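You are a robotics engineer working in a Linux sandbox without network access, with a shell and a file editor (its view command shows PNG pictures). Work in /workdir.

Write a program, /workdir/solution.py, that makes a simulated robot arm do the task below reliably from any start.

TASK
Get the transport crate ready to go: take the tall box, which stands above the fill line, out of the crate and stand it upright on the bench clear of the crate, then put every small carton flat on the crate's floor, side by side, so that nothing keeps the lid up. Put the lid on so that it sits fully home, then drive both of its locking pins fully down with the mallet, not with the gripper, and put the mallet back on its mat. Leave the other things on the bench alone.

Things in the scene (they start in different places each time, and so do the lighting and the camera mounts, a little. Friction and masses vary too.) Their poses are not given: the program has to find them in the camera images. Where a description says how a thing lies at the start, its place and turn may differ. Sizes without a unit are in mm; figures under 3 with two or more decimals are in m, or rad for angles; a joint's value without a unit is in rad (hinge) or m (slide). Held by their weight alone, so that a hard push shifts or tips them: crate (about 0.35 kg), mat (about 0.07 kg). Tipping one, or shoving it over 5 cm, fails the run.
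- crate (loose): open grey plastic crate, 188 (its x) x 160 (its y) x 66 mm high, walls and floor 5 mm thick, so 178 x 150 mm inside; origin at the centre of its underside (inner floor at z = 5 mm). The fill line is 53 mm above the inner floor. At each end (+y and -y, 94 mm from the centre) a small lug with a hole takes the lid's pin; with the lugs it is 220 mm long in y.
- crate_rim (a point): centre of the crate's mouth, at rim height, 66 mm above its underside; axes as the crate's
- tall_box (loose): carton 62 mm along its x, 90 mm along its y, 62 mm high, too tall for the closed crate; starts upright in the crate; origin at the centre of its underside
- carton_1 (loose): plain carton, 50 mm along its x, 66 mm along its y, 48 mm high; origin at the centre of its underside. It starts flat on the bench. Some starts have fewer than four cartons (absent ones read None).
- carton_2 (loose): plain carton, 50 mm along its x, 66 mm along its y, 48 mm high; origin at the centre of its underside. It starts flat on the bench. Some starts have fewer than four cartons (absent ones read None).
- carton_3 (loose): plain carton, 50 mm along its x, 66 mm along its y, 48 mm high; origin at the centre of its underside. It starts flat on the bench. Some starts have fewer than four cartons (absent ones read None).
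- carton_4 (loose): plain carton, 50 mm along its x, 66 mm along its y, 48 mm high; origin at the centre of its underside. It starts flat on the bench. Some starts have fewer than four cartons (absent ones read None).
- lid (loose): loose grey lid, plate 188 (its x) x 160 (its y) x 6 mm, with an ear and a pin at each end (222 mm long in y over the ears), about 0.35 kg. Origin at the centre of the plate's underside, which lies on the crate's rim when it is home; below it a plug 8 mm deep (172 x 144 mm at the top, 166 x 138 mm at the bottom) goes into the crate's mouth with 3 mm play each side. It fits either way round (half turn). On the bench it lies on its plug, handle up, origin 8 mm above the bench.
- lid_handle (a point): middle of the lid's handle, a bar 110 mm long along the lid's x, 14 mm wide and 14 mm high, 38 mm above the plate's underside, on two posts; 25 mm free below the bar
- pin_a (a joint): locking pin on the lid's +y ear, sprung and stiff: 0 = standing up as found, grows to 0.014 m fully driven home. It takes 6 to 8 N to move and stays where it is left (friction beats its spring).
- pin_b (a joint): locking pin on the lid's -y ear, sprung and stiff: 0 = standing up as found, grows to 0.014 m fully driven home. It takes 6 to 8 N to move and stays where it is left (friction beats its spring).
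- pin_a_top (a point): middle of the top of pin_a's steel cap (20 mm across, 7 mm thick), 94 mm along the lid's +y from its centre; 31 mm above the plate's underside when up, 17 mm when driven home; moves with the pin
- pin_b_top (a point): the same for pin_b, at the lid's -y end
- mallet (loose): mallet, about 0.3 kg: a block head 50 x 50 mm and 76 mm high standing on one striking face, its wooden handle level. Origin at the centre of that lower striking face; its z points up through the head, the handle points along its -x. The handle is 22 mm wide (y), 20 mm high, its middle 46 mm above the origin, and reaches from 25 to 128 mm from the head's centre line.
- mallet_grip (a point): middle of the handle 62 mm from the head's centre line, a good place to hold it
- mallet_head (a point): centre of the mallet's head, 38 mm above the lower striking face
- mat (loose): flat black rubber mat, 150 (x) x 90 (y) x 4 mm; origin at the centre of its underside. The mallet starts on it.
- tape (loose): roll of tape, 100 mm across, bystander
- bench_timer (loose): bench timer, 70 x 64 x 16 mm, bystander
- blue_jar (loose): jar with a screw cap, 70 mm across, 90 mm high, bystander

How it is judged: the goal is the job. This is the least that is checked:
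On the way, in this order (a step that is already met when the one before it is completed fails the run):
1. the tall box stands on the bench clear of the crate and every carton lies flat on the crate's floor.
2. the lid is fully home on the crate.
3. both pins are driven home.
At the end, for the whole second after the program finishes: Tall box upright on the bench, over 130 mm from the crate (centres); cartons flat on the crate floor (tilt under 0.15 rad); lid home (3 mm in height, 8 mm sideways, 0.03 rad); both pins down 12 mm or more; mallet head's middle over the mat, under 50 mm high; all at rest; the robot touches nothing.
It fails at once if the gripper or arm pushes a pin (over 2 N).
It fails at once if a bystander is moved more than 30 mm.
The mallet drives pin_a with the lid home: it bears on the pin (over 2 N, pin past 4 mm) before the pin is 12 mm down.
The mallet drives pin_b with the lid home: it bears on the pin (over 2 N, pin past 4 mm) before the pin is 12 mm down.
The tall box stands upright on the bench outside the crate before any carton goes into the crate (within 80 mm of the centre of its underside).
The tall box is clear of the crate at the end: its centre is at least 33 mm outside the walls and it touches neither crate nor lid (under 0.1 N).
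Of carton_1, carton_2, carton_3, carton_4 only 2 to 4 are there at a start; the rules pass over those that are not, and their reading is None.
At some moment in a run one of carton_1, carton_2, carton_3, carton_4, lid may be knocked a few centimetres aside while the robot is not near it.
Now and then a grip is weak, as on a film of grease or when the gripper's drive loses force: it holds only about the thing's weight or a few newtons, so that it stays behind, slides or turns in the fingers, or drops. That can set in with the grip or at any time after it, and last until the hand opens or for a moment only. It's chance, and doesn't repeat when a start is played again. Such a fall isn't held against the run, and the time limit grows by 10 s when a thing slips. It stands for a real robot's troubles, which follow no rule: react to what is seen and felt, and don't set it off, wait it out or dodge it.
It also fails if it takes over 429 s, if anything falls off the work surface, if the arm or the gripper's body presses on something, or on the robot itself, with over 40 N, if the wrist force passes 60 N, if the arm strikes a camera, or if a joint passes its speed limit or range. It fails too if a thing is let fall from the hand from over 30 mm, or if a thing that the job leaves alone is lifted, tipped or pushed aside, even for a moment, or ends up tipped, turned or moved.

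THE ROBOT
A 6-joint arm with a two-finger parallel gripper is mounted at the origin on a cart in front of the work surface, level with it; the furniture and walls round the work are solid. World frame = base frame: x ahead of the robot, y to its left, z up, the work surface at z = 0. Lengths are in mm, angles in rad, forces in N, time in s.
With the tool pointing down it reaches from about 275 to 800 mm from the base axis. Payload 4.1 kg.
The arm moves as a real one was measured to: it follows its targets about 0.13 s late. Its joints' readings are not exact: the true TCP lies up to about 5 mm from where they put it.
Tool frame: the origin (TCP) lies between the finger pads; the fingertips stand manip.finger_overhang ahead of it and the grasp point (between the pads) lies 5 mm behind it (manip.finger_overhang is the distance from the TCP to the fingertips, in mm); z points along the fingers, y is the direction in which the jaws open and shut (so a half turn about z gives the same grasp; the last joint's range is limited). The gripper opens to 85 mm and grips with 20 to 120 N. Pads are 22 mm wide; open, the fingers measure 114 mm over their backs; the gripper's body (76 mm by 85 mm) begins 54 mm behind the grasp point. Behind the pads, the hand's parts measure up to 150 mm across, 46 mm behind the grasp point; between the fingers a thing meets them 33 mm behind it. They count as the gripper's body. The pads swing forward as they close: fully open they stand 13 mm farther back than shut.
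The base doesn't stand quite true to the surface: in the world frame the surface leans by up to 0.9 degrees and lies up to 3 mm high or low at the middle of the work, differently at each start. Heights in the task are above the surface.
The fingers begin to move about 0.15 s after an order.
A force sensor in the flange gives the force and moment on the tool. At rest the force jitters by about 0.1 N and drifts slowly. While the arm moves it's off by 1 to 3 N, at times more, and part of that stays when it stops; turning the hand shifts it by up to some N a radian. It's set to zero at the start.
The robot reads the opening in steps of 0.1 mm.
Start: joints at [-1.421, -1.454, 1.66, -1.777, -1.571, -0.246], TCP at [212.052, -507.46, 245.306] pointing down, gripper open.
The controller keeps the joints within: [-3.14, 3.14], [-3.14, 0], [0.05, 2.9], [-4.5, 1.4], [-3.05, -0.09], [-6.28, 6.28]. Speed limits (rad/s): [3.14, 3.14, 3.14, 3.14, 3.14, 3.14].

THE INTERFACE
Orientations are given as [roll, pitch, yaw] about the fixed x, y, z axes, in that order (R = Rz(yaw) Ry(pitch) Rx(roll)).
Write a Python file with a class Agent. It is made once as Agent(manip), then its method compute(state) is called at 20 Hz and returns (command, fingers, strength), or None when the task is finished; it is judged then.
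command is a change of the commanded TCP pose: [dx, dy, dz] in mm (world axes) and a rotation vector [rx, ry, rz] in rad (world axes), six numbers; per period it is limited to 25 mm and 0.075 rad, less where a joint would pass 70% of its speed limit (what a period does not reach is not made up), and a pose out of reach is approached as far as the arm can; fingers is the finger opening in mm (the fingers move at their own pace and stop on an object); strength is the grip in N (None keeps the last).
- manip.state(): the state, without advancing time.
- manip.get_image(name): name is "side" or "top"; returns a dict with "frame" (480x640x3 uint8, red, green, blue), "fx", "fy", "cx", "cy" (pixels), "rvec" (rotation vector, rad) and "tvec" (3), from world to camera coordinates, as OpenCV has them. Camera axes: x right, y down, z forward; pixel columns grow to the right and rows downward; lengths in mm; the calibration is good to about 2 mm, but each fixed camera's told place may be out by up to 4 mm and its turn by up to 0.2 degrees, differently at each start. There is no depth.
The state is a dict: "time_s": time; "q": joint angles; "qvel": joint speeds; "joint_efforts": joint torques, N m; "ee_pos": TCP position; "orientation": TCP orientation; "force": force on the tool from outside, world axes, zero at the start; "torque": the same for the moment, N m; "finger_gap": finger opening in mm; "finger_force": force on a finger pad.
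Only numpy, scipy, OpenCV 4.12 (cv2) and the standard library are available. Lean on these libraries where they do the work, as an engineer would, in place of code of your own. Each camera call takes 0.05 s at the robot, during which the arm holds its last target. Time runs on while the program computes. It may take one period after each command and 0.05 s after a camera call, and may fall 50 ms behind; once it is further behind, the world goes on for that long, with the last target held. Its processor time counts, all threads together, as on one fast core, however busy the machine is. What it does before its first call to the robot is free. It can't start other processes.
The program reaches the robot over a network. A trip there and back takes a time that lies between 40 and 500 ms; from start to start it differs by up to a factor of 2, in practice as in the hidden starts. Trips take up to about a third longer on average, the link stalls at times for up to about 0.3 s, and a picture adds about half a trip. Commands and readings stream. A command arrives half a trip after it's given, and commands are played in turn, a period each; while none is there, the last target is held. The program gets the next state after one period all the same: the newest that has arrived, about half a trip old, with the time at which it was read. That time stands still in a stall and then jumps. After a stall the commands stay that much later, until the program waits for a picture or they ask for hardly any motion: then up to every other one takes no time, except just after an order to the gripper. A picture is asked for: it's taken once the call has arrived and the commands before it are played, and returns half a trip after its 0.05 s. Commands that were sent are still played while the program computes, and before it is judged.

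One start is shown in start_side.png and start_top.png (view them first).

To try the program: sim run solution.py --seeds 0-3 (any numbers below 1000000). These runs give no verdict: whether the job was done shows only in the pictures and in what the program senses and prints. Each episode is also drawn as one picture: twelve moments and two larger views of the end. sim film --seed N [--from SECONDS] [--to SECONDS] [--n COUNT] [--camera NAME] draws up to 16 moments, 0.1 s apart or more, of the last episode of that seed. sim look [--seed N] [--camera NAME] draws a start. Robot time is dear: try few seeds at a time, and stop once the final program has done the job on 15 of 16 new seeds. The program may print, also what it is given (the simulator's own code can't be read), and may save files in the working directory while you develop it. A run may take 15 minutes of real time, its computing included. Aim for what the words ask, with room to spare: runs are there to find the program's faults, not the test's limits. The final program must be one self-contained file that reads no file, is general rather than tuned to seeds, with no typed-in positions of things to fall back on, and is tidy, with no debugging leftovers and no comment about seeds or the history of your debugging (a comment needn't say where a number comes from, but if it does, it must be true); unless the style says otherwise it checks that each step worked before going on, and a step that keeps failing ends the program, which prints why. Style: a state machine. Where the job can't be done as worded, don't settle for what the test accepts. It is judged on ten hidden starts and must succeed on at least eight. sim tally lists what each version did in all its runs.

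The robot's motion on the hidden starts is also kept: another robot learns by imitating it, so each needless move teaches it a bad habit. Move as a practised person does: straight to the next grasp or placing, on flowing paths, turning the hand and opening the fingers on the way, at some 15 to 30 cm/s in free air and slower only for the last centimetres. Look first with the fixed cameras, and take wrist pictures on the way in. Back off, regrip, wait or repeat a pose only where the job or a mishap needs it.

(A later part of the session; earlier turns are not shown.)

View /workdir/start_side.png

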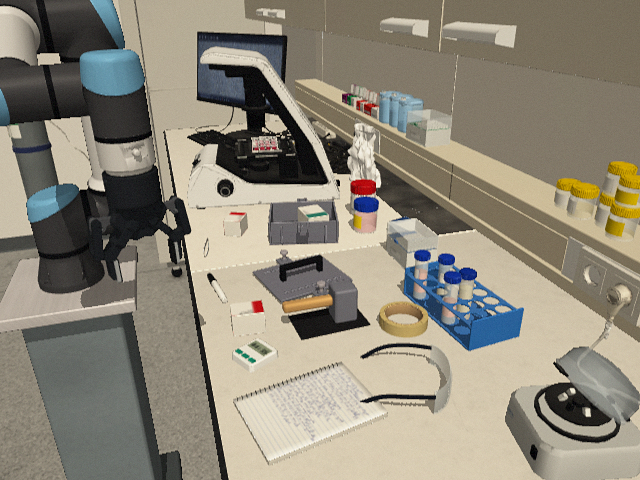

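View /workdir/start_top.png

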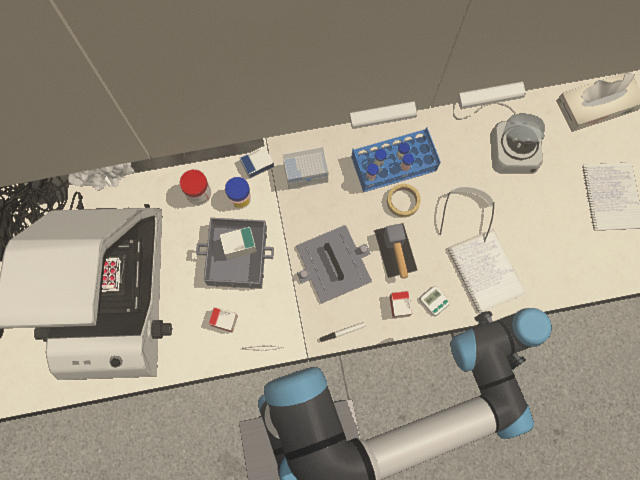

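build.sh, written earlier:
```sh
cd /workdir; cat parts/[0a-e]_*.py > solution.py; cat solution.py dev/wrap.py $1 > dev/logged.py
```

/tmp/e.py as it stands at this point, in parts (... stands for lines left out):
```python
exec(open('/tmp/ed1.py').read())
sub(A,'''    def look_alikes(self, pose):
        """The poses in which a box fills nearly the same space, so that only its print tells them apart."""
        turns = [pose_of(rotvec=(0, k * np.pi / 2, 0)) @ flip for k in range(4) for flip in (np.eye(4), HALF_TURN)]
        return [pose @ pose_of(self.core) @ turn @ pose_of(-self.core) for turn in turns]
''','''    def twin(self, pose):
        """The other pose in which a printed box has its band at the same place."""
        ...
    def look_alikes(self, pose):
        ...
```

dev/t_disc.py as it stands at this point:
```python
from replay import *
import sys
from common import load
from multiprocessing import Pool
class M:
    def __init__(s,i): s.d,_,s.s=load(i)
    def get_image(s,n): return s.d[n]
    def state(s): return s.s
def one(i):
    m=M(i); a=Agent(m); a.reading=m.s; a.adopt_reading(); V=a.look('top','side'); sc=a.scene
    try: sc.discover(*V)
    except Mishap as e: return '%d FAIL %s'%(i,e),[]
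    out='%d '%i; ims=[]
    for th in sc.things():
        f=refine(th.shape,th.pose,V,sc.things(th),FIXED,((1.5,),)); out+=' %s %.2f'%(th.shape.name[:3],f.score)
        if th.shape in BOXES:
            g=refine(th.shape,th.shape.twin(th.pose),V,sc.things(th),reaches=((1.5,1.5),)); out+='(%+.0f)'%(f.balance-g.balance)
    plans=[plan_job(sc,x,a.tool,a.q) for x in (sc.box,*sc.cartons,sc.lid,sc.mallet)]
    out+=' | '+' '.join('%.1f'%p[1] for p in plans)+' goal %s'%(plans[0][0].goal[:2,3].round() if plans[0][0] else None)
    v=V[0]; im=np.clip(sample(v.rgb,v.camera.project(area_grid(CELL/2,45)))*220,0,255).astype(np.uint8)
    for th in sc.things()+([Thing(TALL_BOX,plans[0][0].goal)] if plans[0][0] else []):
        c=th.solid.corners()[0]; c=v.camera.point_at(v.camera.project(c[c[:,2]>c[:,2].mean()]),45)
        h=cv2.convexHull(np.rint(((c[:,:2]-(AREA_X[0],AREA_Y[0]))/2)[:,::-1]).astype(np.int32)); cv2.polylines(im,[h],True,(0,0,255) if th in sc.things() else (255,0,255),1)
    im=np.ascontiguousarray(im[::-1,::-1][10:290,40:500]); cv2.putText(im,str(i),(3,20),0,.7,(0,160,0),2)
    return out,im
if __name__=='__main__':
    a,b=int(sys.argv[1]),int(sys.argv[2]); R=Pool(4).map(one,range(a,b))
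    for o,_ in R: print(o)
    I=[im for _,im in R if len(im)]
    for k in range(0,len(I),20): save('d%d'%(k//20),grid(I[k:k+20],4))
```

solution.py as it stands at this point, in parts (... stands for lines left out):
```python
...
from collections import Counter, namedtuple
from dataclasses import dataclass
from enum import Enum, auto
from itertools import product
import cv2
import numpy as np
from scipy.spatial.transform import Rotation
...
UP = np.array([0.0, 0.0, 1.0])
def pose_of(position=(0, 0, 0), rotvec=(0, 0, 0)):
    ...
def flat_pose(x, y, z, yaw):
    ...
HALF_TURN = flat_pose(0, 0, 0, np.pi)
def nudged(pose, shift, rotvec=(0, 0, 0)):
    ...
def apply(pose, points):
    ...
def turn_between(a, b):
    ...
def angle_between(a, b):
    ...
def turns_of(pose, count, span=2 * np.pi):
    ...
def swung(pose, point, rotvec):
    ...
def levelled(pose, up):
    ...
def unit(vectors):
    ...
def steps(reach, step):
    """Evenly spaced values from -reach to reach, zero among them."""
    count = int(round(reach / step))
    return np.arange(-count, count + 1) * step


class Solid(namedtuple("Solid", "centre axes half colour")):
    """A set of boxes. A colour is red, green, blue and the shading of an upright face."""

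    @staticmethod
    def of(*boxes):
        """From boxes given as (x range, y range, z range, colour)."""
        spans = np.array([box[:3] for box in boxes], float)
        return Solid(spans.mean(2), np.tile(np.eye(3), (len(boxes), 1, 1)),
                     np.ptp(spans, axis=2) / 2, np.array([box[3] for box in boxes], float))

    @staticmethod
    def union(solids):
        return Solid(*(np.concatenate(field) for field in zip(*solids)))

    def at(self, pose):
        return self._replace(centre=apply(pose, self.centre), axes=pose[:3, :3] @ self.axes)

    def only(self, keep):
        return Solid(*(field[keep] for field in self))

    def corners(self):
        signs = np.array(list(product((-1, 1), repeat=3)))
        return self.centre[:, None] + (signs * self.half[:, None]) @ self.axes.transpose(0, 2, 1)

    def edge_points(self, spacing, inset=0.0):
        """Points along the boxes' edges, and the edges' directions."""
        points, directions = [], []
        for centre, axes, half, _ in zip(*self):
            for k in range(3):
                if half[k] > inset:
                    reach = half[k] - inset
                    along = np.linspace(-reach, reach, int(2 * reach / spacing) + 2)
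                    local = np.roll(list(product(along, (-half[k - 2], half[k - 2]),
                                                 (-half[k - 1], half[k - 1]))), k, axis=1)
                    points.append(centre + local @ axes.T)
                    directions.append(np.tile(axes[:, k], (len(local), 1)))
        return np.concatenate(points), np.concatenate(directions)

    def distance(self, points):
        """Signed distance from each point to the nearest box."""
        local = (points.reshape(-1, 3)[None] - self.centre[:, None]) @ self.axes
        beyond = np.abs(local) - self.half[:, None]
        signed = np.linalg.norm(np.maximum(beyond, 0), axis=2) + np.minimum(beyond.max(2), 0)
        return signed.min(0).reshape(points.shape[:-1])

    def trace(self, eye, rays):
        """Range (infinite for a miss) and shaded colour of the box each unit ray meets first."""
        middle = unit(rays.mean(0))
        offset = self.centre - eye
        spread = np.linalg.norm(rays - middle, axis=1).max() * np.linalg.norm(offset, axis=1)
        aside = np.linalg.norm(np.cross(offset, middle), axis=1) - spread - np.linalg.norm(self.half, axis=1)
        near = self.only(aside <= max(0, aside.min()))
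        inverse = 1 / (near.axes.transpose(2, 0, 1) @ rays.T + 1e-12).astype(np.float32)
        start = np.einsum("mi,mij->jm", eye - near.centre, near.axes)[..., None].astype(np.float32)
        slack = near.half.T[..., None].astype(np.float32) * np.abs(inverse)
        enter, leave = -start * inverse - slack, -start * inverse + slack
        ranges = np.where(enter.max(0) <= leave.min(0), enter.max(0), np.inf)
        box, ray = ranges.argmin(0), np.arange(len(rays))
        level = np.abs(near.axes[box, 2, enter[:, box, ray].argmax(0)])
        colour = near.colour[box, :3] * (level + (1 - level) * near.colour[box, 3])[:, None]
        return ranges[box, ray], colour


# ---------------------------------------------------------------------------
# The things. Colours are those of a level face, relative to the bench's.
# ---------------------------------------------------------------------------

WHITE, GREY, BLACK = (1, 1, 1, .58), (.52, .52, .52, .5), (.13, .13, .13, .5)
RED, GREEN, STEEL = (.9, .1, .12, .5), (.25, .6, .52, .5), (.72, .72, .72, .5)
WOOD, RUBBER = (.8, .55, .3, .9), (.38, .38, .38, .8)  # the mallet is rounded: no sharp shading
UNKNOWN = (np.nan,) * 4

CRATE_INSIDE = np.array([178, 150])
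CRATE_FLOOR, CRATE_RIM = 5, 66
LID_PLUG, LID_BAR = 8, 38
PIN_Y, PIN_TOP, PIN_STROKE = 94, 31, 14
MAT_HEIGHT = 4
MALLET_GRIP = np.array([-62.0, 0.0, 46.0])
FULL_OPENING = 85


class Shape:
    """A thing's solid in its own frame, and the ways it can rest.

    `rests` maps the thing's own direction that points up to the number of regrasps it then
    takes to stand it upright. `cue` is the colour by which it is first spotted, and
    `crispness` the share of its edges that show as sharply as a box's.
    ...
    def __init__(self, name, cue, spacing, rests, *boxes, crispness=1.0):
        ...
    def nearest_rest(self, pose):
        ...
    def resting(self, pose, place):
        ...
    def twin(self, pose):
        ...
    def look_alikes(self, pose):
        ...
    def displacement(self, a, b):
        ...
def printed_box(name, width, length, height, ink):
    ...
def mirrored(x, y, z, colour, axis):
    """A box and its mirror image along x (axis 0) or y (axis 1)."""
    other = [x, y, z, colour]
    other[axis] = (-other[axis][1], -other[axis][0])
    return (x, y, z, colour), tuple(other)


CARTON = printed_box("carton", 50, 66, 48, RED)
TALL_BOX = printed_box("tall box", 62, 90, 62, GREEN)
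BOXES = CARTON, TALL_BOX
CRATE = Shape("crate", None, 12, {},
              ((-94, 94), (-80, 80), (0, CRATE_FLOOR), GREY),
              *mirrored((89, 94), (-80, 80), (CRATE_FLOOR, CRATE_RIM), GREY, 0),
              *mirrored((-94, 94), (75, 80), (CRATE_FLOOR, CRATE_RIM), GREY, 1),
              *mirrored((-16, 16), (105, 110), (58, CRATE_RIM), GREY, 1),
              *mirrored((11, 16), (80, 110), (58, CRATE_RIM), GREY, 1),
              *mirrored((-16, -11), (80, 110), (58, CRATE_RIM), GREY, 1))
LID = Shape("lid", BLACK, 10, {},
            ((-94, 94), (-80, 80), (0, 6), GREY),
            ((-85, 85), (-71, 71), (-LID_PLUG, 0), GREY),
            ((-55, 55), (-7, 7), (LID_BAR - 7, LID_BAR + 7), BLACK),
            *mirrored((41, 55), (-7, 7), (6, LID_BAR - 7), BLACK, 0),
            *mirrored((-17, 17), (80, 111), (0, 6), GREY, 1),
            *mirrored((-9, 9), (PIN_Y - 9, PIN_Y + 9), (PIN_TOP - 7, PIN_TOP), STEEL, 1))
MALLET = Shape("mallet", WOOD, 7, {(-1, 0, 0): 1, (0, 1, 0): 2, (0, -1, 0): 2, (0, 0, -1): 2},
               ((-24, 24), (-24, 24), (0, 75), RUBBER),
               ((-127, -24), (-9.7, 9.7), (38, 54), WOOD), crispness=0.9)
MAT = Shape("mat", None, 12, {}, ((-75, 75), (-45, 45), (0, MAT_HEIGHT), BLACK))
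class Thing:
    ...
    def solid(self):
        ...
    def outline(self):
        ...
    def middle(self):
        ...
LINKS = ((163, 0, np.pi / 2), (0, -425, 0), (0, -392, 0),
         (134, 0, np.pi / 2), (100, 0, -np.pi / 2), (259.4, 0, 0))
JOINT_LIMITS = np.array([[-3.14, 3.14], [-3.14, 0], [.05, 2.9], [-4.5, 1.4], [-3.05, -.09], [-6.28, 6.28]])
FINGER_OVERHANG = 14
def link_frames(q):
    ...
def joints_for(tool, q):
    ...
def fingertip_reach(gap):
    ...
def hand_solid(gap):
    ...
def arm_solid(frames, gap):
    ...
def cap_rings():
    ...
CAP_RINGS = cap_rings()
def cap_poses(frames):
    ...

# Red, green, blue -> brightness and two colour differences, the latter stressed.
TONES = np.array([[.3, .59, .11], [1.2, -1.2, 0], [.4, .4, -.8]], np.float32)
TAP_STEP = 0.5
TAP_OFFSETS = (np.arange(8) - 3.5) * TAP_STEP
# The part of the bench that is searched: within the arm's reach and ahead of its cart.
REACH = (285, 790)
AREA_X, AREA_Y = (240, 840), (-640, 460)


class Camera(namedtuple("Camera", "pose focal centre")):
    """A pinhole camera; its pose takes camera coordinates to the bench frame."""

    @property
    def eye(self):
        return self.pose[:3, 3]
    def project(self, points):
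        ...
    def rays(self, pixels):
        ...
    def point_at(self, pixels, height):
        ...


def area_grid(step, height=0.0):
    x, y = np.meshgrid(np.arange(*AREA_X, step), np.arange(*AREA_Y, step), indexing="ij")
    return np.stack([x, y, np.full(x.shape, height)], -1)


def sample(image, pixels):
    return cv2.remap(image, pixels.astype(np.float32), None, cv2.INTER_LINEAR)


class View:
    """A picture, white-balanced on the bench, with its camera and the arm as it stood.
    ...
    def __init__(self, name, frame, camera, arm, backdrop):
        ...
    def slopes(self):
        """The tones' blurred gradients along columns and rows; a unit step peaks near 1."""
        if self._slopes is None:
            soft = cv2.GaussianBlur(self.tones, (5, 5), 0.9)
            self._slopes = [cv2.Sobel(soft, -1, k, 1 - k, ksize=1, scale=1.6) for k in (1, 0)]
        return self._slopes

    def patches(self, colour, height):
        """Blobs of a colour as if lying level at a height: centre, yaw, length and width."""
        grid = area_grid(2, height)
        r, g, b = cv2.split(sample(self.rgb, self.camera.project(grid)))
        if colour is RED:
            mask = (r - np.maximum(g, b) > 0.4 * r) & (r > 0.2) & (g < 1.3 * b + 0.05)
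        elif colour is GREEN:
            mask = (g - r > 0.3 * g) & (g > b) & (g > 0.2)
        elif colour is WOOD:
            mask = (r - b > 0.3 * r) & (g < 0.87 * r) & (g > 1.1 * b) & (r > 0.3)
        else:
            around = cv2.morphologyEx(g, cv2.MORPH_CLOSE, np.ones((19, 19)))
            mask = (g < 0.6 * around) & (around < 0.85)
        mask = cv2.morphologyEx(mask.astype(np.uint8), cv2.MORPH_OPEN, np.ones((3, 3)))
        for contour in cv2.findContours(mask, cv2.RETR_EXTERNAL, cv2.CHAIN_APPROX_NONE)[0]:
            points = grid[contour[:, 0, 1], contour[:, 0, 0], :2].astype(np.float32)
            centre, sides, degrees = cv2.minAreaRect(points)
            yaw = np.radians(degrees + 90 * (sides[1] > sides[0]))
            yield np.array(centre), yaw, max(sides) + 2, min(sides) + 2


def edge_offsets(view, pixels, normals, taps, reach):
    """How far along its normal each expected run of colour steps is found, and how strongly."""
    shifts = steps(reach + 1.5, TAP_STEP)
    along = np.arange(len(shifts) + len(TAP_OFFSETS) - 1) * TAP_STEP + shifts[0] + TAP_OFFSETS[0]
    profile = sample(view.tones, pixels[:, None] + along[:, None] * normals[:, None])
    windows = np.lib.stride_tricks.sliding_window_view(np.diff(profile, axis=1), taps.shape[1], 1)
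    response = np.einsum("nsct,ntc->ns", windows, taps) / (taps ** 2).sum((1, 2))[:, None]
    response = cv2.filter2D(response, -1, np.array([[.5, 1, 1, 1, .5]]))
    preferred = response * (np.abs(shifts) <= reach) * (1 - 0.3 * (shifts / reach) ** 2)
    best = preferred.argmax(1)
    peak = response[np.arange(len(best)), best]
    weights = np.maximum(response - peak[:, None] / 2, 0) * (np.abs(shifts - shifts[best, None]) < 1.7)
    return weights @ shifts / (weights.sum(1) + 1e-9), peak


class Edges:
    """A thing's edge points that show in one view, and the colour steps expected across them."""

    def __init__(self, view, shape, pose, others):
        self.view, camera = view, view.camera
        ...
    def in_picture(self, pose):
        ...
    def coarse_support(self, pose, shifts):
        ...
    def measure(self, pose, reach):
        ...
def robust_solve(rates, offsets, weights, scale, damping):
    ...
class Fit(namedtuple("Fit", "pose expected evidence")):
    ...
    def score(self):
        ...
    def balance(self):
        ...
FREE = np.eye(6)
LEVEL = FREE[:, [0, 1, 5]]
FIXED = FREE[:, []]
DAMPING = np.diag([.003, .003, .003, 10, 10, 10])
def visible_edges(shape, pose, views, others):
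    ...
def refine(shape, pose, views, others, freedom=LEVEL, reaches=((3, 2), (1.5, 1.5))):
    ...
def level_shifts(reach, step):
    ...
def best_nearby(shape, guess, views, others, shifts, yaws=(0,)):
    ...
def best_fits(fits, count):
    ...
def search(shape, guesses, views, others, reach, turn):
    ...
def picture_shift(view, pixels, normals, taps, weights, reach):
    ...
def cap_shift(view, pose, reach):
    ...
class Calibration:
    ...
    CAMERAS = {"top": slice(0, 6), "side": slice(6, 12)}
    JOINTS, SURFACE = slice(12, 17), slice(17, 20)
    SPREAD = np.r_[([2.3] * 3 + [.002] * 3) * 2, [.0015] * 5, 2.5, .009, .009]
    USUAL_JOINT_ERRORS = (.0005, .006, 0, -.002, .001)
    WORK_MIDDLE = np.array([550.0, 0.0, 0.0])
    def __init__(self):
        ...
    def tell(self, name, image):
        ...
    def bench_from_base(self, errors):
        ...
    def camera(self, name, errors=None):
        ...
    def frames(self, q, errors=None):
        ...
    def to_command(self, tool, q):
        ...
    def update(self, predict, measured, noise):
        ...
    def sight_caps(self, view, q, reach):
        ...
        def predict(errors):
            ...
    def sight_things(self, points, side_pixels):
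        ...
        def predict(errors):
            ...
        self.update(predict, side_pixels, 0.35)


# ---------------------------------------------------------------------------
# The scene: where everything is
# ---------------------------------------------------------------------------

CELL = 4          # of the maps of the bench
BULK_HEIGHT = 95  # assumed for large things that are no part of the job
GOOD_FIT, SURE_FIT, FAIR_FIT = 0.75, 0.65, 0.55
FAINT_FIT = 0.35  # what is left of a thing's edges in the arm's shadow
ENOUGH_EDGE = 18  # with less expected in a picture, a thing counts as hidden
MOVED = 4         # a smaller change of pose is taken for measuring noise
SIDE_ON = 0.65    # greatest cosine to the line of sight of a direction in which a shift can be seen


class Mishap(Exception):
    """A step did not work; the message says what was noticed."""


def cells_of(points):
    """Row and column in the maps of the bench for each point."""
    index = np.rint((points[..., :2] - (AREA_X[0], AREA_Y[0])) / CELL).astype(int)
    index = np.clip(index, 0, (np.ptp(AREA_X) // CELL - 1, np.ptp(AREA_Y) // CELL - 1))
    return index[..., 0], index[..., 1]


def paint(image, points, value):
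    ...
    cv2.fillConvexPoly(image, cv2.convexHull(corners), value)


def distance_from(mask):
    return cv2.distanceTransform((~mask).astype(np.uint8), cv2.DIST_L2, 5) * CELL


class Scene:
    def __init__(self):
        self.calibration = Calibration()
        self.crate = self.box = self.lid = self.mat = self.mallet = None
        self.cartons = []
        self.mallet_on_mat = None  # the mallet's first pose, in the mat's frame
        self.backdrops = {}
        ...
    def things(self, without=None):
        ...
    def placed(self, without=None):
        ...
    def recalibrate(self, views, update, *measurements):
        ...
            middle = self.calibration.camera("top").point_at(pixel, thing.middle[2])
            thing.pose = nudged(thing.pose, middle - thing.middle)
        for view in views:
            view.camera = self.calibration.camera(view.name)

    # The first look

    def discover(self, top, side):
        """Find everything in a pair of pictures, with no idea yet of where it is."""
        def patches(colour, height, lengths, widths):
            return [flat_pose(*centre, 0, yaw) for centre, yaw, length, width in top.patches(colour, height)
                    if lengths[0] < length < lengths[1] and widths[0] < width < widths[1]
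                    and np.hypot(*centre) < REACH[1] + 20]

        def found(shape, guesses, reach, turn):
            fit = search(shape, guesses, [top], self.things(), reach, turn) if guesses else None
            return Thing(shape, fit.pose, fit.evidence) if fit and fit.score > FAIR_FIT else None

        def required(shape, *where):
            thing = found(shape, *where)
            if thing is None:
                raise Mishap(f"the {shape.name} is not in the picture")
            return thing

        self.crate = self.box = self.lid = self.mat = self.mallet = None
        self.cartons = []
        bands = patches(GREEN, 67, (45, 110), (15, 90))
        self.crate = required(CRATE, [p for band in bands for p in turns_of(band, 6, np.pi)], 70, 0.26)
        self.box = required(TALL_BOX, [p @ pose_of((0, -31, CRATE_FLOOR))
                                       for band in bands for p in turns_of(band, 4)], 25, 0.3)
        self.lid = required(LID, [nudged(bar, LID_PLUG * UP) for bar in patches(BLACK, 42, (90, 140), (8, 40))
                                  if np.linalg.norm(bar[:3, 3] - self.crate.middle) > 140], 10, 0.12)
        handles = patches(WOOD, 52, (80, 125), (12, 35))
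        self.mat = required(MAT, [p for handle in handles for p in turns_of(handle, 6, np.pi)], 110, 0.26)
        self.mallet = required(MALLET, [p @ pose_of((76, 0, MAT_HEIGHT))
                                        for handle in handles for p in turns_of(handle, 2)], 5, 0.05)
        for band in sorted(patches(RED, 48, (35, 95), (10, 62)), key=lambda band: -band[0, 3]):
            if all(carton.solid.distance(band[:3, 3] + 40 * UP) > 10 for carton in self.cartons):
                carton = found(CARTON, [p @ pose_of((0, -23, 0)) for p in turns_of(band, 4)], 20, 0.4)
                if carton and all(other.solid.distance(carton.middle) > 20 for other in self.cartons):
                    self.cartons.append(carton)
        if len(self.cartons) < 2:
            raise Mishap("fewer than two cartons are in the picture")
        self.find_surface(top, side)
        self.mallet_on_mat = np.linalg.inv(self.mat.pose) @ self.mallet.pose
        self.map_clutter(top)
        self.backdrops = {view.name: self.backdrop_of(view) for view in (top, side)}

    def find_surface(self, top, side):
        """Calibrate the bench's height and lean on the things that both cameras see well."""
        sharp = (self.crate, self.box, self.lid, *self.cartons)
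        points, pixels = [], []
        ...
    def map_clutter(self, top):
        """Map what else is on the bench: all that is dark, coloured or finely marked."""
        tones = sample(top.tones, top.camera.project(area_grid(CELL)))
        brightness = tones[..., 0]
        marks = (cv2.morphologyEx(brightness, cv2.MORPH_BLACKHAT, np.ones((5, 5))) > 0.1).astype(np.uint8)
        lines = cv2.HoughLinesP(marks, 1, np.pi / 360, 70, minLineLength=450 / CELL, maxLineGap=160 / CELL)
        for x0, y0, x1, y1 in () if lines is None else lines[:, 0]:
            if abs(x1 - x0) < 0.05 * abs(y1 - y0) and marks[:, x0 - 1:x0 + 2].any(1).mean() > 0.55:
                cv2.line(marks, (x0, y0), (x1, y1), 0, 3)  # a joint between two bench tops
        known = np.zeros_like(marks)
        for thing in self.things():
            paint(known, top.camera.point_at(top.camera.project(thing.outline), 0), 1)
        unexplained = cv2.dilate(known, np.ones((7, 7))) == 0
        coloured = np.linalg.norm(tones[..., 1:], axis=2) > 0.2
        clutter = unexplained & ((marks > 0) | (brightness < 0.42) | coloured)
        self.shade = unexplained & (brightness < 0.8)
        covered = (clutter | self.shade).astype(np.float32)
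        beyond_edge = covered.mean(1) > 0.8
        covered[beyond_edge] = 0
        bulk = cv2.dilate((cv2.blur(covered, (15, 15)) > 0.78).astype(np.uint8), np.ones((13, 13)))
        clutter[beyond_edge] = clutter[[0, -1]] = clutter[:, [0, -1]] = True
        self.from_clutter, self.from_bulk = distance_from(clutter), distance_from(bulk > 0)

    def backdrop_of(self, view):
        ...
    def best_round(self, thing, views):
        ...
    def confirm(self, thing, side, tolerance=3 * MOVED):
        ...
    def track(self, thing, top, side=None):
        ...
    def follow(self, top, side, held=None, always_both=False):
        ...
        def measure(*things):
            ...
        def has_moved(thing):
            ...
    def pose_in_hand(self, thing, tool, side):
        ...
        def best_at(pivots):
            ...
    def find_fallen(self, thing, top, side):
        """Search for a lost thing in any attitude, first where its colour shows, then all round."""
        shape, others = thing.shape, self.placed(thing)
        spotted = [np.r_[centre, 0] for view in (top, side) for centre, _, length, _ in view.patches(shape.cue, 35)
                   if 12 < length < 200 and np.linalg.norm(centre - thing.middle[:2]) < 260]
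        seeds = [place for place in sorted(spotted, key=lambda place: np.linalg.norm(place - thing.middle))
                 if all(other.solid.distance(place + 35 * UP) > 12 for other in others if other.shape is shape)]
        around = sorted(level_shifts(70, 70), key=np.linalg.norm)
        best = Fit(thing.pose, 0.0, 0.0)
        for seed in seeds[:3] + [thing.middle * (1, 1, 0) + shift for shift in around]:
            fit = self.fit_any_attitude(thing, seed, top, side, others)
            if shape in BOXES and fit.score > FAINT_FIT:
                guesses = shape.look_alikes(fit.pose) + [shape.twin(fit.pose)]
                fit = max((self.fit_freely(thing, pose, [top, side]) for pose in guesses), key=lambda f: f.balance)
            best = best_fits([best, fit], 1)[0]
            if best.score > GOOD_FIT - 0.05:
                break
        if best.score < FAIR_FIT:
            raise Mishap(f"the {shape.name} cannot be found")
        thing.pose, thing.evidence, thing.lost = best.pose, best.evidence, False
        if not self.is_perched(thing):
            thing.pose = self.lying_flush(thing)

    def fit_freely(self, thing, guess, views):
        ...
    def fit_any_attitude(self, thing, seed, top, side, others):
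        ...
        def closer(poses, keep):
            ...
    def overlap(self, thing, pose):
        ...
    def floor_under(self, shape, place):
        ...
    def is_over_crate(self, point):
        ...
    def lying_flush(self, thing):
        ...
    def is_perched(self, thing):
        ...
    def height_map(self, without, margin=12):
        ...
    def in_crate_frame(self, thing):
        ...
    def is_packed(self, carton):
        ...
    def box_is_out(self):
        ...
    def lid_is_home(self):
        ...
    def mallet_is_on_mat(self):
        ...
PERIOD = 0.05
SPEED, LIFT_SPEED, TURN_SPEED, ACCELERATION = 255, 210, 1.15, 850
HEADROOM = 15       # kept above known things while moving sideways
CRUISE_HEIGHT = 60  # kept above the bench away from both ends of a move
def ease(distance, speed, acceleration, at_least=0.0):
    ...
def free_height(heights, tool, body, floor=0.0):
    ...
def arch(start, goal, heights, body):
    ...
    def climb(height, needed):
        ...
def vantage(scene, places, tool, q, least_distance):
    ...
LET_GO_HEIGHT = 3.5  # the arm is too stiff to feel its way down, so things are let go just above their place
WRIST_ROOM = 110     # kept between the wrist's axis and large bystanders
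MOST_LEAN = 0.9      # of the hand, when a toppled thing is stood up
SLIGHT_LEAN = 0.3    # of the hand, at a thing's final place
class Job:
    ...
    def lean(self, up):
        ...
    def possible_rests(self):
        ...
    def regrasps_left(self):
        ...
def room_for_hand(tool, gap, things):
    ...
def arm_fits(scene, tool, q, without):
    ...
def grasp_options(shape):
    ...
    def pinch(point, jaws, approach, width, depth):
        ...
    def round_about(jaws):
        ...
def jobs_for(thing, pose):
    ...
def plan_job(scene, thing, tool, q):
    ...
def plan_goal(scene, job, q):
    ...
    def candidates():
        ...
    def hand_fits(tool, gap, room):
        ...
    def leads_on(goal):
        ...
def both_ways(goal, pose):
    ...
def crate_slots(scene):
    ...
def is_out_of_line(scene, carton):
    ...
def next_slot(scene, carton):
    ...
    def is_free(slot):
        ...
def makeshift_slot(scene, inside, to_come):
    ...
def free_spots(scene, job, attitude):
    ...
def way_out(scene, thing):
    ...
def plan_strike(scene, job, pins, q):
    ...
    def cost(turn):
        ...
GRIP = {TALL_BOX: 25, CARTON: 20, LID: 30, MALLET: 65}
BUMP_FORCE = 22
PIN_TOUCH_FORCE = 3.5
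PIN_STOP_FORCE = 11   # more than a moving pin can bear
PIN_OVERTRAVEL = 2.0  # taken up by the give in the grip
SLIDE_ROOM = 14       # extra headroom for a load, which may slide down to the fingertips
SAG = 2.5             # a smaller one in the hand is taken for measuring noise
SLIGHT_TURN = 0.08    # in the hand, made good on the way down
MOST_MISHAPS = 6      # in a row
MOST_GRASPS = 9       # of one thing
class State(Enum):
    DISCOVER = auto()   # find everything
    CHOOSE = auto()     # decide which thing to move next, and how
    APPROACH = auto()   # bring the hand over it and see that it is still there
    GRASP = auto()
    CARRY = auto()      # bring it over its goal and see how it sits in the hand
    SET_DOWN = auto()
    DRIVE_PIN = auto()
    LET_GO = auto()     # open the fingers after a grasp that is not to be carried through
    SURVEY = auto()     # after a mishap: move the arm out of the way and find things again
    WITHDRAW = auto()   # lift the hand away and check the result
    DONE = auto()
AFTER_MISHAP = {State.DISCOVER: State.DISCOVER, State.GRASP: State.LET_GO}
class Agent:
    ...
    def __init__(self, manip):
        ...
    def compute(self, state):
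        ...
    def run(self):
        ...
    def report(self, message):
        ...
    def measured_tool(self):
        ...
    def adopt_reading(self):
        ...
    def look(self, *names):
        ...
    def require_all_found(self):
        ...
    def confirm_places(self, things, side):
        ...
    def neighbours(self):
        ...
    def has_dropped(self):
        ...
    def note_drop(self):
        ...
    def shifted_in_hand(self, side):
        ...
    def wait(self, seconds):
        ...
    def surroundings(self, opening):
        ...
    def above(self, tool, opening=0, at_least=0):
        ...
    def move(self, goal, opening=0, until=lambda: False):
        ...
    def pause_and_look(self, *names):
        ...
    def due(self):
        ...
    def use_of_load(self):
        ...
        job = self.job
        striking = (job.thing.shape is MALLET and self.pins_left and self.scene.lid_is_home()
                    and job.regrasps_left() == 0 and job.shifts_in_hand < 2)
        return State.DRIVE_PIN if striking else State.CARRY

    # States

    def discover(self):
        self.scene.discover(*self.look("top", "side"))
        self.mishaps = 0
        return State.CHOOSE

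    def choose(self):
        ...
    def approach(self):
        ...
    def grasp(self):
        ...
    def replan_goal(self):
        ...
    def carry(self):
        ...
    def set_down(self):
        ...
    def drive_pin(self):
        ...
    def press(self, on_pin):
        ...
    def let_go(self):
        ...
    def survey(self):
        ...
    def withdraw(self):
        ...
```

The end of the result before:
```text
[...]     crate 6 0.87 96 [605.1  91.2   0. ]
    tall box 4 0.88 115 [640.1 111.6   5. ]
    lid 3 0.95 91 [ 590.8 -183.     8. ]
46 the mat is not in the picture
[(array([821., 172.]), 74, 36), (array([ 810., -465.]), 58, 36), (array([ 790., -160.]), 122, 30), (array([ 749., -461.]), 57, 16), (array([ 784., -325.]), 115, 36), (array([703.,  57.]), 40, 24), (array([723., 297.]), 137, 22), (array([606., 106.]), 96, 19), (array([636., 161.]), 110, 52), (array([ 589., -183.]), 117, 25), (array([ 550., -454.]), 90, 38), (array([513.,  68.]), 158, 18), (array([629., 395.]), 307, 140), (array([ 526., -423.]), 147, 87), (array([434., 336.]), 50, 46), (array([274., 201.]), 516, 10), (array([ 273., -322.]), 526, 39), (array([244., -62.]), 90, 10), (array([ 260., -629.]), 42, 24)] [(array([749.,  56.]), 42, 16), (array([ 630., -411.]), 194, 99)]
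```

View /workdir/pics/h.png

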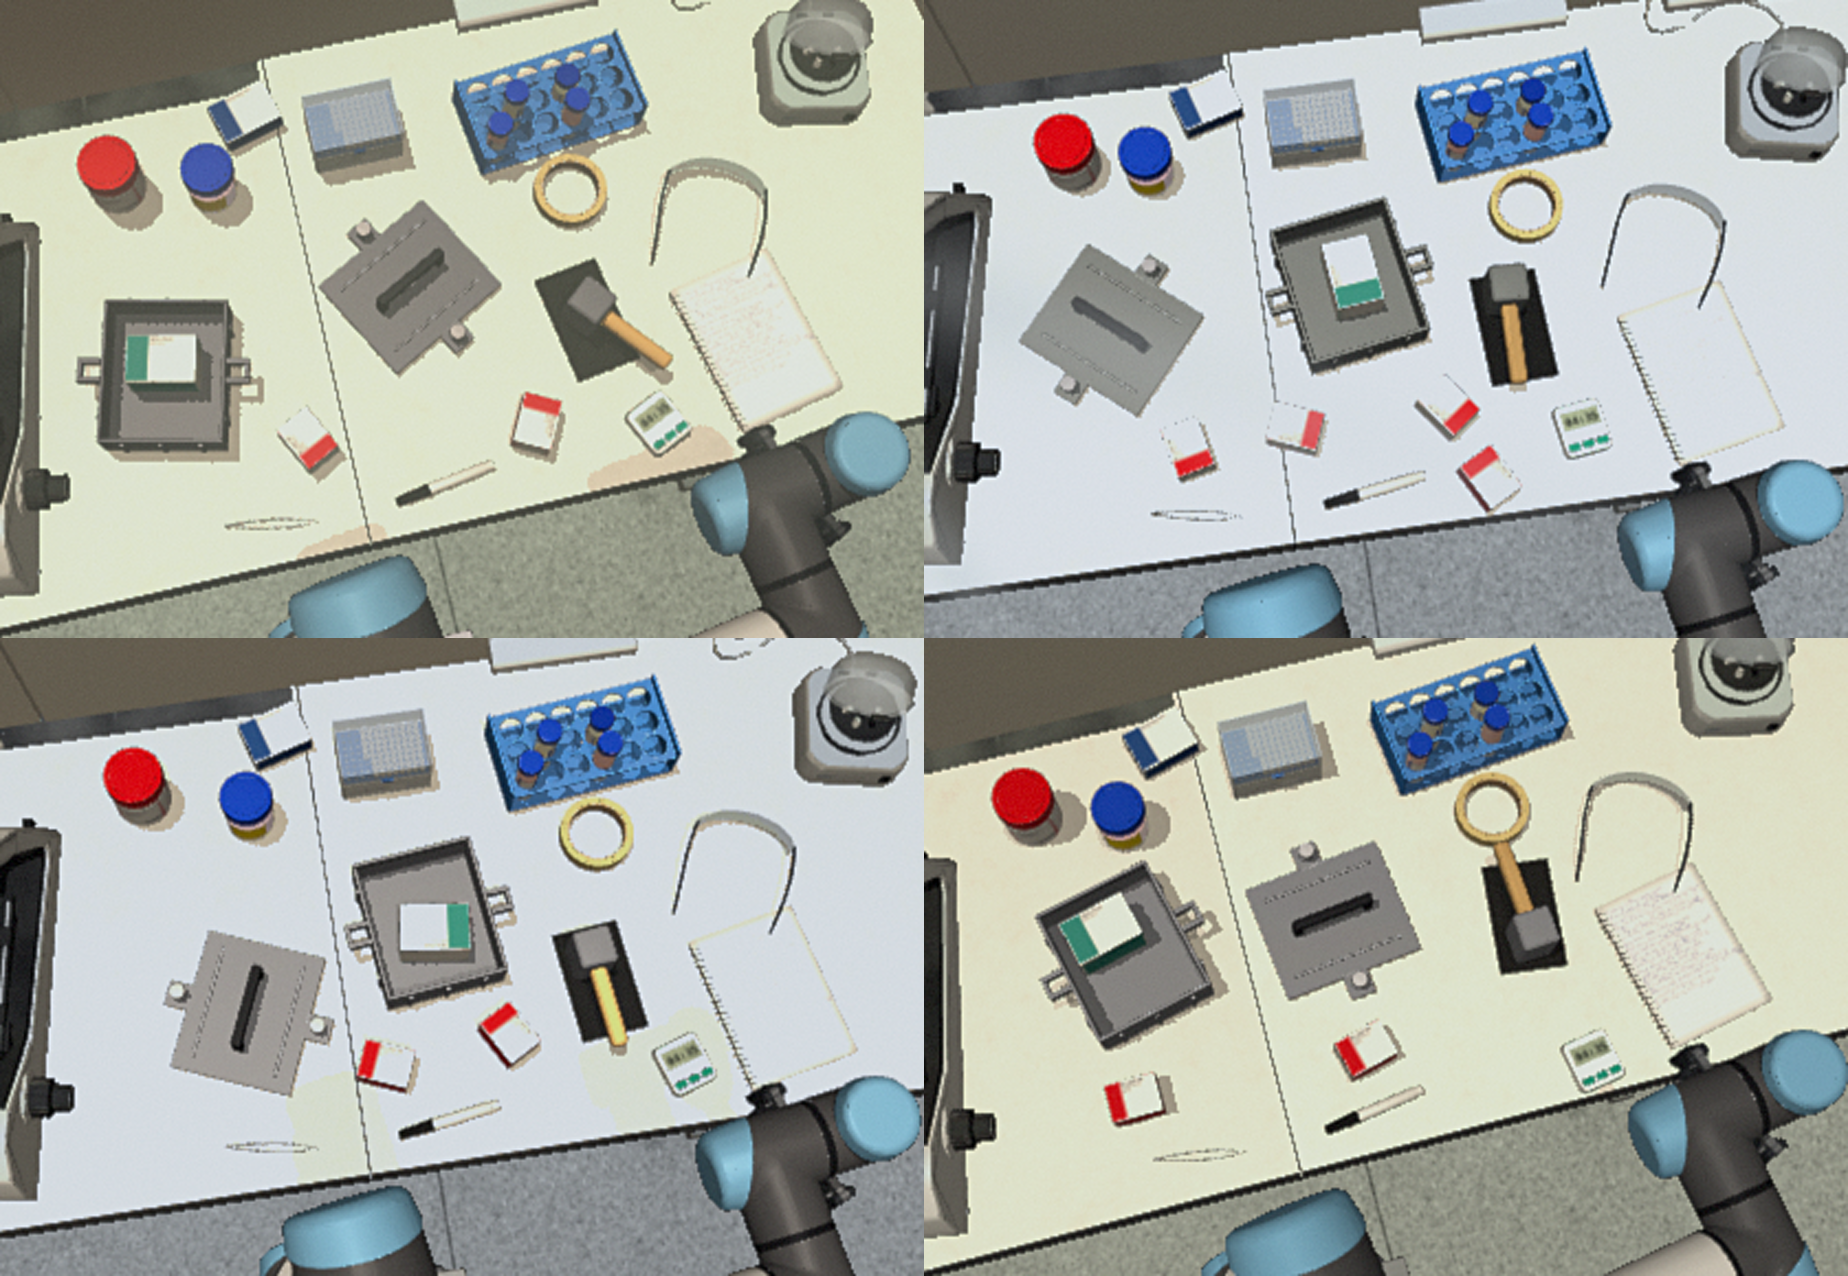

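```bash
cd /workdir; cat > /tmp/e.py <<'E'
exec(open('/tmp/ed1.py').read())
between(B,"    def patches(","def edge_offsets",'''    def patches(self, colour, height):
        """Blobs of an ink's or of wood's colour as if lying level at a height: pose, length and width."""
        grid = area_grid(2, height)
        r, g, b = cv2.split(sample(self.rgb, self.camera.project(grid)))
        mask = {RED: (r - np.maximum(g, b) > 0.27 * r) & (r > 0.2) & (g < 1.25 * b + 0.05),
                GREEN: (g - r > 0.2 * g) & (g > b) & (g > 0.2),
                WOOD: (r - b > 0.3 * r) & (g < r) & (g > 1.1 * b) & (r > 0.3)}[colour]
        mask = cv2.morphologyEx(mask.astype(np.uint8), cv2.MORPH_OPEN, np.ones((3, 3)))
        for contour in cv2.findContours(mask, cv2.RETR_EXTERNAL, cv2.CHAIN_APPROX_NONE)[0]:
            points = grid[contour[:, 0, 1], contour[:, 0, 0], :2].astype(np.float32)
            centre, sides, degrees = cv2.minAreaRect(points)
            if np.hypot(*centre) < REACH[1] + 20:
                yaw = np.radians(degrees + 90 * (sides[1] > sides[0]))
                yield flat_pose(*centre, 0, yaw), max(sides) + 2, min(sides) + 2

    def grey_areas(self, brightest, size, known):
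        """The middles of unexplained grey areas of about a size, the most distinct first."""
        grid = area_grid(CELL)
        tones = sample(self.tones, self.camera.project(grid))
        grey = ((tones[..., 0] < brightest) & (np.linalg.norm(tones[..., 1:], axis=2) < 0.15)).astype(np.float32)
        grey[self.covered_by(known)] = 0
        near, wide = (cv2.GaussianBlur(grey, (0, 0), share * size / CELL) for share in (0.3, 0.9))
        contrast = near - wide
        peaks = (contrast == cv2.dilate(contrast, np.ones((21, 21)))) & (contrast > 0.15)
        peaks &= np.abs(np.linalg.norm(grid, axis=2) - np.mean(REACH)) < np.ptp(REACH) / 2
        return grid[peaks][np.argsort(-contrast[peaks])]

    def covered_by(self, things):
        """A map of the bench: what the things hide of it."""
        covered = np.zeros(area_grid(CELL).shape[:2], np.uint8)
        for thing in things:
            paint(covered, self.camera.point_at(self.camera.project(thing.outline), 0), 1)
        return cv2.dilate(covered, np.ones((7, 7))) > 0


''')
s=open(C).read(); i=s.index("def cells_of"); j=s.index("class Scene:"); maps=s[i:j]; open(C,'w').write(s[:i]+s[j:])
sub(C,"CELL = 4          # of the maps of the bench\n","")
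sub(B,"AREA_X, AREA_Y = (240, 840), (-640, 460)\n","AREA_X, AREA_Y = (240, 840), (-640, 460)\nCELL = 4  # of the maps of the bench\n")
sub(B,"def sample(",maps+"def sample(")
sub(C,'''        known = np.zeros_like(marks)
        for thing in self.things():
            paint(known, top.camera.point_at(top.camera.project(thing.outline), 0), 1)
        unexplained = cv2.dilate(known, np.ones((7, 7))) == 0
''','''        unexplained = ~top.covered_by(self.things())
''')
between(C,"    def discover(","        self.find_surface(top, side)",'''    def discover(self, top, side):
        """Find everything in a pair of pictures, with no idea yet of where it is."""
        def found(shape, groups, reach, turn):
            """The thing at the first group of guesses that leads to a good fit, or else at the best."""
            best = Fit(None, 0.0, 0.0)
            for guesses in groups:
                best = best_fits([best, search(shape, guesses, [top], self.things(), reach, turn)], 1)[0]
                if best.score > GOOD_FIT:
                    break
            return Thing(shape, best.pose, best.evidence) if best.score > FAIR_FIT else None

        def required(shape, *where):
            thing = found(shape, *where)
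            if thing is None:
                raise Mishap(f"the {shape.name} is not in the picture")
            return thing

        def any_way_round(places, height):
            return [turns_of(pose_of(place + height * UP), 6, np.pi) for place in places[:5]]

        self.crate = self.box = self.lid = self.mat = self.mallet = None
        self.cartons = []
        bands = [band for band, length, width in top.patches(GREEN, 67) if 45 < length < 110 and width > 15]
        self.crate = required(CRATE, [turns_of(band, 6, np.pi) for band in bands], 70, 0.26)
        self.box = required(TALL_BOX, [[pose @ pose_of((0, -31, CRATE_FLOOR)) for pose in turns_of(band, 4)]
                                       for band in bands if self.is_over_crate(band[:3, 3])], 25, 0.3)
        self.lid = required(LID, any_way_round(top.grey_areas(0.8, 170, self.things()), LID_PLUG), 35, 0.26)
        self.mat = required(MAT, any_way_round(top.grey_areas(0.5, 115, self.things()), 0), 50, 0.26)
        on_mat = self.mat.pose @ pose_of(MAT_HEIGHT * UP)
        self.mallet = required(MALLET, [[pose @ pose_of((25, 0, 0)) for pose in turns_of(on_mat, 12)]], 50, 0.26)
        for view, offset, turns, reach in ((top, -23, 4, 20), (side, 0, 8, 50)):
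            for band, length, width in view.patches(RED, 48):
                unexplained = all(carton.solid.distance(band[:3, 3] + 40 * UP) > reach / 2 for carton in self.cartons)
                if 35 < length < 130 and width > 10 and unexplained:
                    carton = found(CARTON, [[pose @ pose_of((0, offset, 0)) for pose in turns_of(band, turns)]], reach, 0.4)
                    if carton and self.overlap(carton, carton.pose) < 2 * MOVED:
                        self.cartons.append(carton)
        if len(self.cartons) < 2:
            raise Mishap("fewer than two cartons are in the picture")
''')
between(C,"        spotted = [np.r_","        around = sorted",'''        if shape.cue is None:
            spotted = top.grey_areas(0.8, shape.size[:2].mean(), others)
        else:
            spotted = [patch[:3, 3] for view in (top, side) for patch, length, _ in view.patches(shape.cue, 35)
                       if 12 < length < 200]
        seeds = [place for place in sorted(spotted, key=lambda place: np.linalg.norm(place - thing.middle))
                 if np.linalg.norm(place - thing.middle) < 260
                 and all(other.solid.distance(place + 35 * UP) > 12 for other in others if other.shape is shape)]
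''')
sub(A,'LID = Shape("lid", BLACK,','LID = Shape("lid", None,')
sub(A,"`cue` is the colour by which it is first spotted, and\n    `crispness`","`cue` is the colour by which it is spotted, unless it is grey;\n    `crispness` is")
E
python /tmp/e.py; sh build.sh; python -m pyflakes solution.py; cd dev; export OMP_NUM_THREADS=1 OPENBLAS_NUM_THREADS=1; sed -i 's/    try: sc.discover(\*V)/    t0=time.process_time()\n    try: sc.discover(*V)/; s/out=.%d .%i;/out="%d %.1fs "%(i,time.process_time()-t0);/' t_disc.py
python - <<'E'
s=open('t_disc.py').read()
s=s.replace("out+='(%+.0f)'%(f.balance-g.balance)","r,gg,b=sample(V[0].rgb,V[0].camera.project(apply(th.pose,th.shape.solid.centre[1:2]))[None])[0,0]; out+='(%.2f)'%((r-max(gg,b))/r if th.shape is CARTON else (gg-r)/gg)")
open('t_disc.py','w').write(s)
E
python t_disc.py 0 50
```

```text
0 1.8s  cra 0.85 tal 0.92(0.57) lid 0.83 mat 0.90 mal 0.88 car 0.90(0.88) car 0.90(0.88) car 0.90(0.88) | 2.0 2.0 2.0 2.0 2.0 2.0 goal [504. -16.]
1 1.9s  cra 0.84 tal 0.93(0.58) lid 0.87 mat 0.96 mal 1.03 car 0.87(0.91) car 0.93(0.89) | 2.0 2.0 2.0 2.0 2.0 goal [ 664. -184.]
2 1.1s  cra 0.91 tal 0.95(0.58) lid 0.85 mat 0.96 mal 1.00 car 0.94(0.87) car 0.94(0.85) | 2.0 2.0 2.0 2.0 2.0 goal [680. -80.]
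3 1.9s  cra 0.83 tal 0.93(0.59) lid 0.84 mat 0.94 mal 0.99 car 0.94(0.88) car 0.93(0.86) car 0.90(0.85) car 0.91(0.87) | 2.0 1.4 2.0 2.0 2.0 2.0 2.0 goal [392.  40.]
4 1.3s  cra 0.93 tal 0.96(0.46) lid 0.75 mat 0.88 mal 0.86 car 0.92(0.72) car 0.90(0.69) car 0.94(0.71) | 2.0 2.0 2.0 2.0 2.0 2.0 goal [704. -72.]
5 1.7s  cra 0.91 tal 0.96(0.55) lid 0.90 mat 0.86 mal 0.93 car 0.90(0.89) car 0.91(0.88) car 0.91(0.89) car 0.92(0.90) | 2.0 2.0 2.0 2.0 2.0 2.0 2.0 goal [664. -64.]
6 1.9s  cra 0.87 tal 0.88(0.56) lid 0.92 mat 0.94 mal 0.97 car 0.82(0.89) car 0.92(0.89) car 0.89(0.89) car 0.89(0.90) | 2.0 2.0 2.0 2.0 2.0 2.0 2.0 goal [400.  -8.]
7 1.3s  cra 0.90 tal 0.95(0.55) lid 0.85 mat 0.93 mal 0.78 car 0.92(0.89) car 0.93(0.89) | 1.5 2.0 2.0 2.0 2.0 goal [656. -16.]
8 1.9s  cra 0.83 tal 0.95(0.54) lid 0.74 mat 0.96 mal 0.92 car 0.91(0.89) car 0.90(0.91) car 0.91(0.92) car 0.93(0.89) | 2.0 2.0 2.0 2.0 2.0 2.0 2.0 goal [688.   8.]
9 1.1s  cra 0.94 tal 0.95(0.56) lid 0.85 mat 0.95 mal 0.96 car 0.90(0.89) car 0.95(0.91) | 2.0 2.0 2.0 2.0 2.0 goal [ 408. -168.]
10 1.3s  cra 0.88 tal 0.92(0.44) lid 0.82 mat 0.91 mal 0.99 car 0.89(0.66) car 0.90(0.68) car 0.92(0.66) car 0.86(0.71) | 2.0 2.0 2.0 2.0 2.0 2.0 2.0 goal [640. -16.]
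11 1.3s  cra 0.88 tal 0.92(0.58) lid 0.80 mat 0.94 mal 0.96 car 0.89(0.87) car 0.88(0.87) | 2.0 2.0 2.0 2.0 2.0 goal [ 384. -120.]
12 2.2s  cra 0.87 tal 0.94(0.59) lid 0.90 mat 0.86 mal 0.99 car 0.94(0.88) car 0.91(0.85) car 0.96(0.88) | 2.0 2.0 2.0 2.0 2.0 2.0 goal [ 408. -192.]
13 2.1s  cra 0.85 tal 0.95(0.57) lid 0.93 mat 0.95 mal 0.97 car 0.86(0.88) car 0.92(0.86) car 0.91(0.87) car 0.94(0.88) | 2.0 2.0 2.0 2.0 2.0 2.0 2.0 goal [344. 240.]
14 1.7s  cra 0.76 tal 0.94(0.45) lid 0.90 mat 0.96 mal 1.01 car 0.90(0.66) car 0.95(0.69) | 2.0 1.5 2.0 2.0 2.0 goal [400. -56.]
15 1.5s  cra 0.88 tal 0.91(0.44) lid 0.81 mat 0.82 mal 0.78 car 0.93(0.69) car 0.96(0.70) | 1.0 2.0 2.0 2.0 2.0 goal [680.   8.]
16 1.4s  cra 0.90 tal 0.93(0.57) lid 0.84 mat 0.92 mal 0.91 car 0.96(0.91) car 0.94(0.89) car 0.94(0.89) | 1.8 2.0 2.0 2.0 2.0 2.0 goal [ 408. -256.]
17 1.8s  cra 0.90 tal 0.88(0.41) lid 0.83 mat 0.87 mal 0.89 car 0.88(0.69) car 0.81(0.69) car 0.86(0.69) | 2.0 2.0 1.4 2.0 2.0 2.0 goal [440. 200.]
18 2.1s  cra 0.87 tal 0.95(0.57) lid 0.89 mat 0.96 mal 1.00 car 0.95(0.87) car 0.91(0.86) car 0.92(0.86) car 0.95(0.84) | 2.0 2.0 2.0 2.0 2.0 2.0 2.0 goal [696. -56.]
19 1.6s  cra 0.85 tal 0.93(0.49) lid 0.87 mat 0.96 mal 0.98 car 0.95(0.66) car 0.95(0.73) car 0.96(0.84) | 2.0 2.0 2.0 2.0 2.0 2.0 goal [688. -48.]
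20 1.5s  cra 0.94 tal 0.95(0.58) lid 0.88 mat 0.91 mal 0.91 car 0.88(0.89) car 0.91(0.88) car 0.94(0.89) car 0.95(0.87) | 2.0 2.0 2.0 2.0 2.0 2.0 2.0 goal [696. -48.]
21 1.2s  cra 0.93 tal 0.92(0.56) lid 0.95 mat 0.91 mal 0.97 car 0.94(0.87) car 0.95(0.88) | 2.0 2.0 2.0 2.0 2.0 goal [ 624. -344.]
22 1.5s  cra 0.74 tal 0.95(0.47) lid 0.76 mat 0.95 mal 0.89 car 0.84(0.70) car 0.91(0.68) car 0.84(0.69) | 2.0 2.0 2.0 2.0 2.0 2.0 goal [392. 208.]
23 1.4s  cra 0.82 tal 0.89(0.39) lid 0.72 mat 0.83 mal 0.72 car 0.94(0.66) car 0.79(0.67) | 2.0 2.0 2.0 2.0 2.0 goal [376. 208.]
24 1.9s  cra 0.82 tal 0.84(0.59) lid 0.78 mat 0.93 mal 0.97 car 0.90(0.86) car 0.87(0.89) | 2.0 2.0 2.0 2.0 2.0 goal [704. -64.]
25 1.3s  cra 0.82 tal 0.95(0.58) lid 0.89 mat 0.85 mal 0.77 car 0.89(0.88) car 0.93(0.87) | 2.0 2.0 2.0 2.0 2.0 goal [440. 184.]
26 2.0s  cra 0.85 tal 0.93(0.58) lid 0.84 mat 0.90 mal 0.92 car 0.93(0.85) car 0.91(0.84) | 2.0 2.0 2.0 2.0 2.0 goal [440. -64.]
27 1.3s  cra 0.90 tal 0.94(0.58) lid 0.86 mat 0.92 mal 0.98 car 0.92(0.90) car 0.93(0.87) | 2.0 2.0 2.0 2.0 2.0 goal [416.  -8.]
28 2.5s  cra 0.83 tal 0.92(0.58) lid 0.76 mat 0.95 mal 0.72 car 0.89(0.89) car 0.92(0.86) | 2.0 2.0 2.0 2.0 2.0 goal [696. -32.]
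29 1.9s  cra 0.86 tal 0.94(0.60) lid 0.83 mat 0.95 mal 0.88 car 0.87(0.89) car 0.92(0.87) car 0.90(0.86) car 0.91(0.87) | 2.0 2.0 2.0 2.0 2.0 2.0 2.0 goal [440.  56.]
30 1.2s  cra 0.91 tal 0.94(0.57) lid 0.90 mat 0.87 mal 0.95 car 0.96(0.89) car 0.96(0.86) | 2.0 2.0 2.0 2.0 2.0 goal [464. -16.]
31 1.7s  cra 0.84 tal 0.92(0.58) lid 0.79 mat 0.94 mal 0.99 car 0.86(0.86) car 0.88(0.90) | 2.0 1.5 2.0 2.0 2.0 goal [416. 208.]
32 1.2s  cra 0.91 tal 0.95(0.57) lid 0.91 mat 0.96 mal 1.01 car 0.81(0.89) car 0.82(0.87) | 2.0 2.0 2.0 2.0 2.0 goal [632. -32.]
33 1.5s  cra 0.93 tal 0.93(0.46) lid 0.93 mat 0.92 mal 0.92 car 0.87(0.73) car 0.97(0.74) | 2.0 2.0 2.0 2.0 2.0 goal [ 408. -112.]
34 1.8s  cra 0.93 tal 0.93(0.54) lid 0.86 mat 0.91 mal 0.89 car 0.91(0.89) car 0.92(0.87) | 2.0 2.0 2.0 2.0 2.0 goal [680. 184.]
35 1.6s  cra 0.94 tal 0.95(0.57) lid 0.88 mat 0.94 mal 0.95 car 0.94(0.59) car 0.94(0.77) car 0.92(0.84) car 0.92(0.67) | 2.0 2.0 2.0 2.0 2.0 2.0 2.0 goal [400. 184.]
36 1.4s  cra 0.82 tal 0.90(0.59) lid 0.79 mat 0.89 mal 0.96 car 0.84(0.86) car 0.82(0.87) | 2.0 2.0 2.0 2.0 2.0 goal [704. -64.]
37 1.6s  cra 0.86 tal 0.94(0.57) lid 0.90 mat 0.92 mal 0.93 car 0.80(0.89) car 0.94(0.88) car 0.90(0.87) car 0.89(0.90) | 2.0 2.0 2.0 2.0 2.0 2.0 2.0 goal [720. -40.]
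38 1.3s  cra 0.91 tal 0.90(0.46) lid 0.81 mat 0.83 mal 0.83 car 0.96(0.72) car 0.91(0.72) | 2.0 2.0 2.0 2.0 2.0 goal [656.  -8.]
39 1.5s  cra 0.85 tal 0.94(0.59) lid 0.92 mat 0.91 mal 0.88 car 0.94(0.85) car 0.91(0.84) car 0.94(0.87) car 0.95(0.90) | 2.0 2.0 2.0 2.0 2.0 2.0 2.0 goal [648.  -8.]
40 1.4s  cra 0.75 tal 0.94(0.45) lid 0.87 mat 0.95 mal 0.97 car 0.85(0.66) car 0.92(0.66) car 0.86(0.67) | 2.0 2.0 2.0 2.0 2.0 2.0 goal [392. 168.]
41 1.4s  cra 0.84 tal 0.89(0.40) lid 0.89 mat 0.91 mal 0.91 car 0.94(0.70) car 0.86(0.61) | 2.0 2.0 2.0 2.0 2.0 goal [408.  16.]
42 1.3s  cra 0.89 tal 0.95(0.58) lid 0.88 mat 0.81 mal 0.93 car 0.93(0.87) car 0.95(0.92) car 0.96(0.88) | 2.0 2.0 2.0 2.0 2.0 2.0 goal [400.  48.]
43 1.8s  cra 0.78 tal 0.94(0.58) lid 0.74 mat 0.95 mal 1.00 car 0.93(0.86) car 0.88(0.87) car 0.91(0.86) | 2.0 2.0 2.0 2.0 2.0 2.0 goal [400. -80.]
44 1.5s  cra 0.90 tal 0.92(0.59) lid 0.82 mat 0.87 mal 0.88 car 0.96(0.87) car 0.95(0.86) car 0.94(0.87) car 0.93(0.90) | 1.0 2.0 2.0 2.0 2.0 2.0 2.0 goal [640. -96.]
45 1.6s  cra 0.87 tal 0.96(0.42) lid 0.83 mat 0.92 mal 0.85 car 0.96(0.68) car 0.93(0.68) car 0.89(0.68) car 0.94(0.70) | 1.7 2.0 2.0 2.0 2.0 2.0 2.0 goal [400. 208.]
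46 1.7s  cra 0.89 tal 0.92(0.58) lid 0.81 mat 0.84 mal 0.75 car 0.91(0.86) car 0.89(0.87) | 0.7 2.0 2.0 2.0 2.0 goal [440.  -8.]
47 1.4s  cra 0.90 tal 0.93(0.50) lid 0.88 mat 0.94 mal 1.00 car 0.94(0.70) car 0.96(0.70) car 0.94(0.71) | 2.0 2.0 2.0 2.0 2.0 2.0 goal [704. -32.]
48 1.5s  cra 0.88 tal 0.93(0.58) lid 0.88 mat 0.86 mal 0.88 car 0.89(0.85) car 0.92(0.87) | 2.0 2.0 2.0 2.0 2.0 goal [ 680. -176.]
49 1.6s  cra 0.90 tal 0.95(0.58) lid 0.79 mat 0.94 mal 0.94 car 0.87(0.88) car 0.89(0.91) | 2.0 -3.0 2.0 2.0 2.0 goal [ 408. -120.]
```

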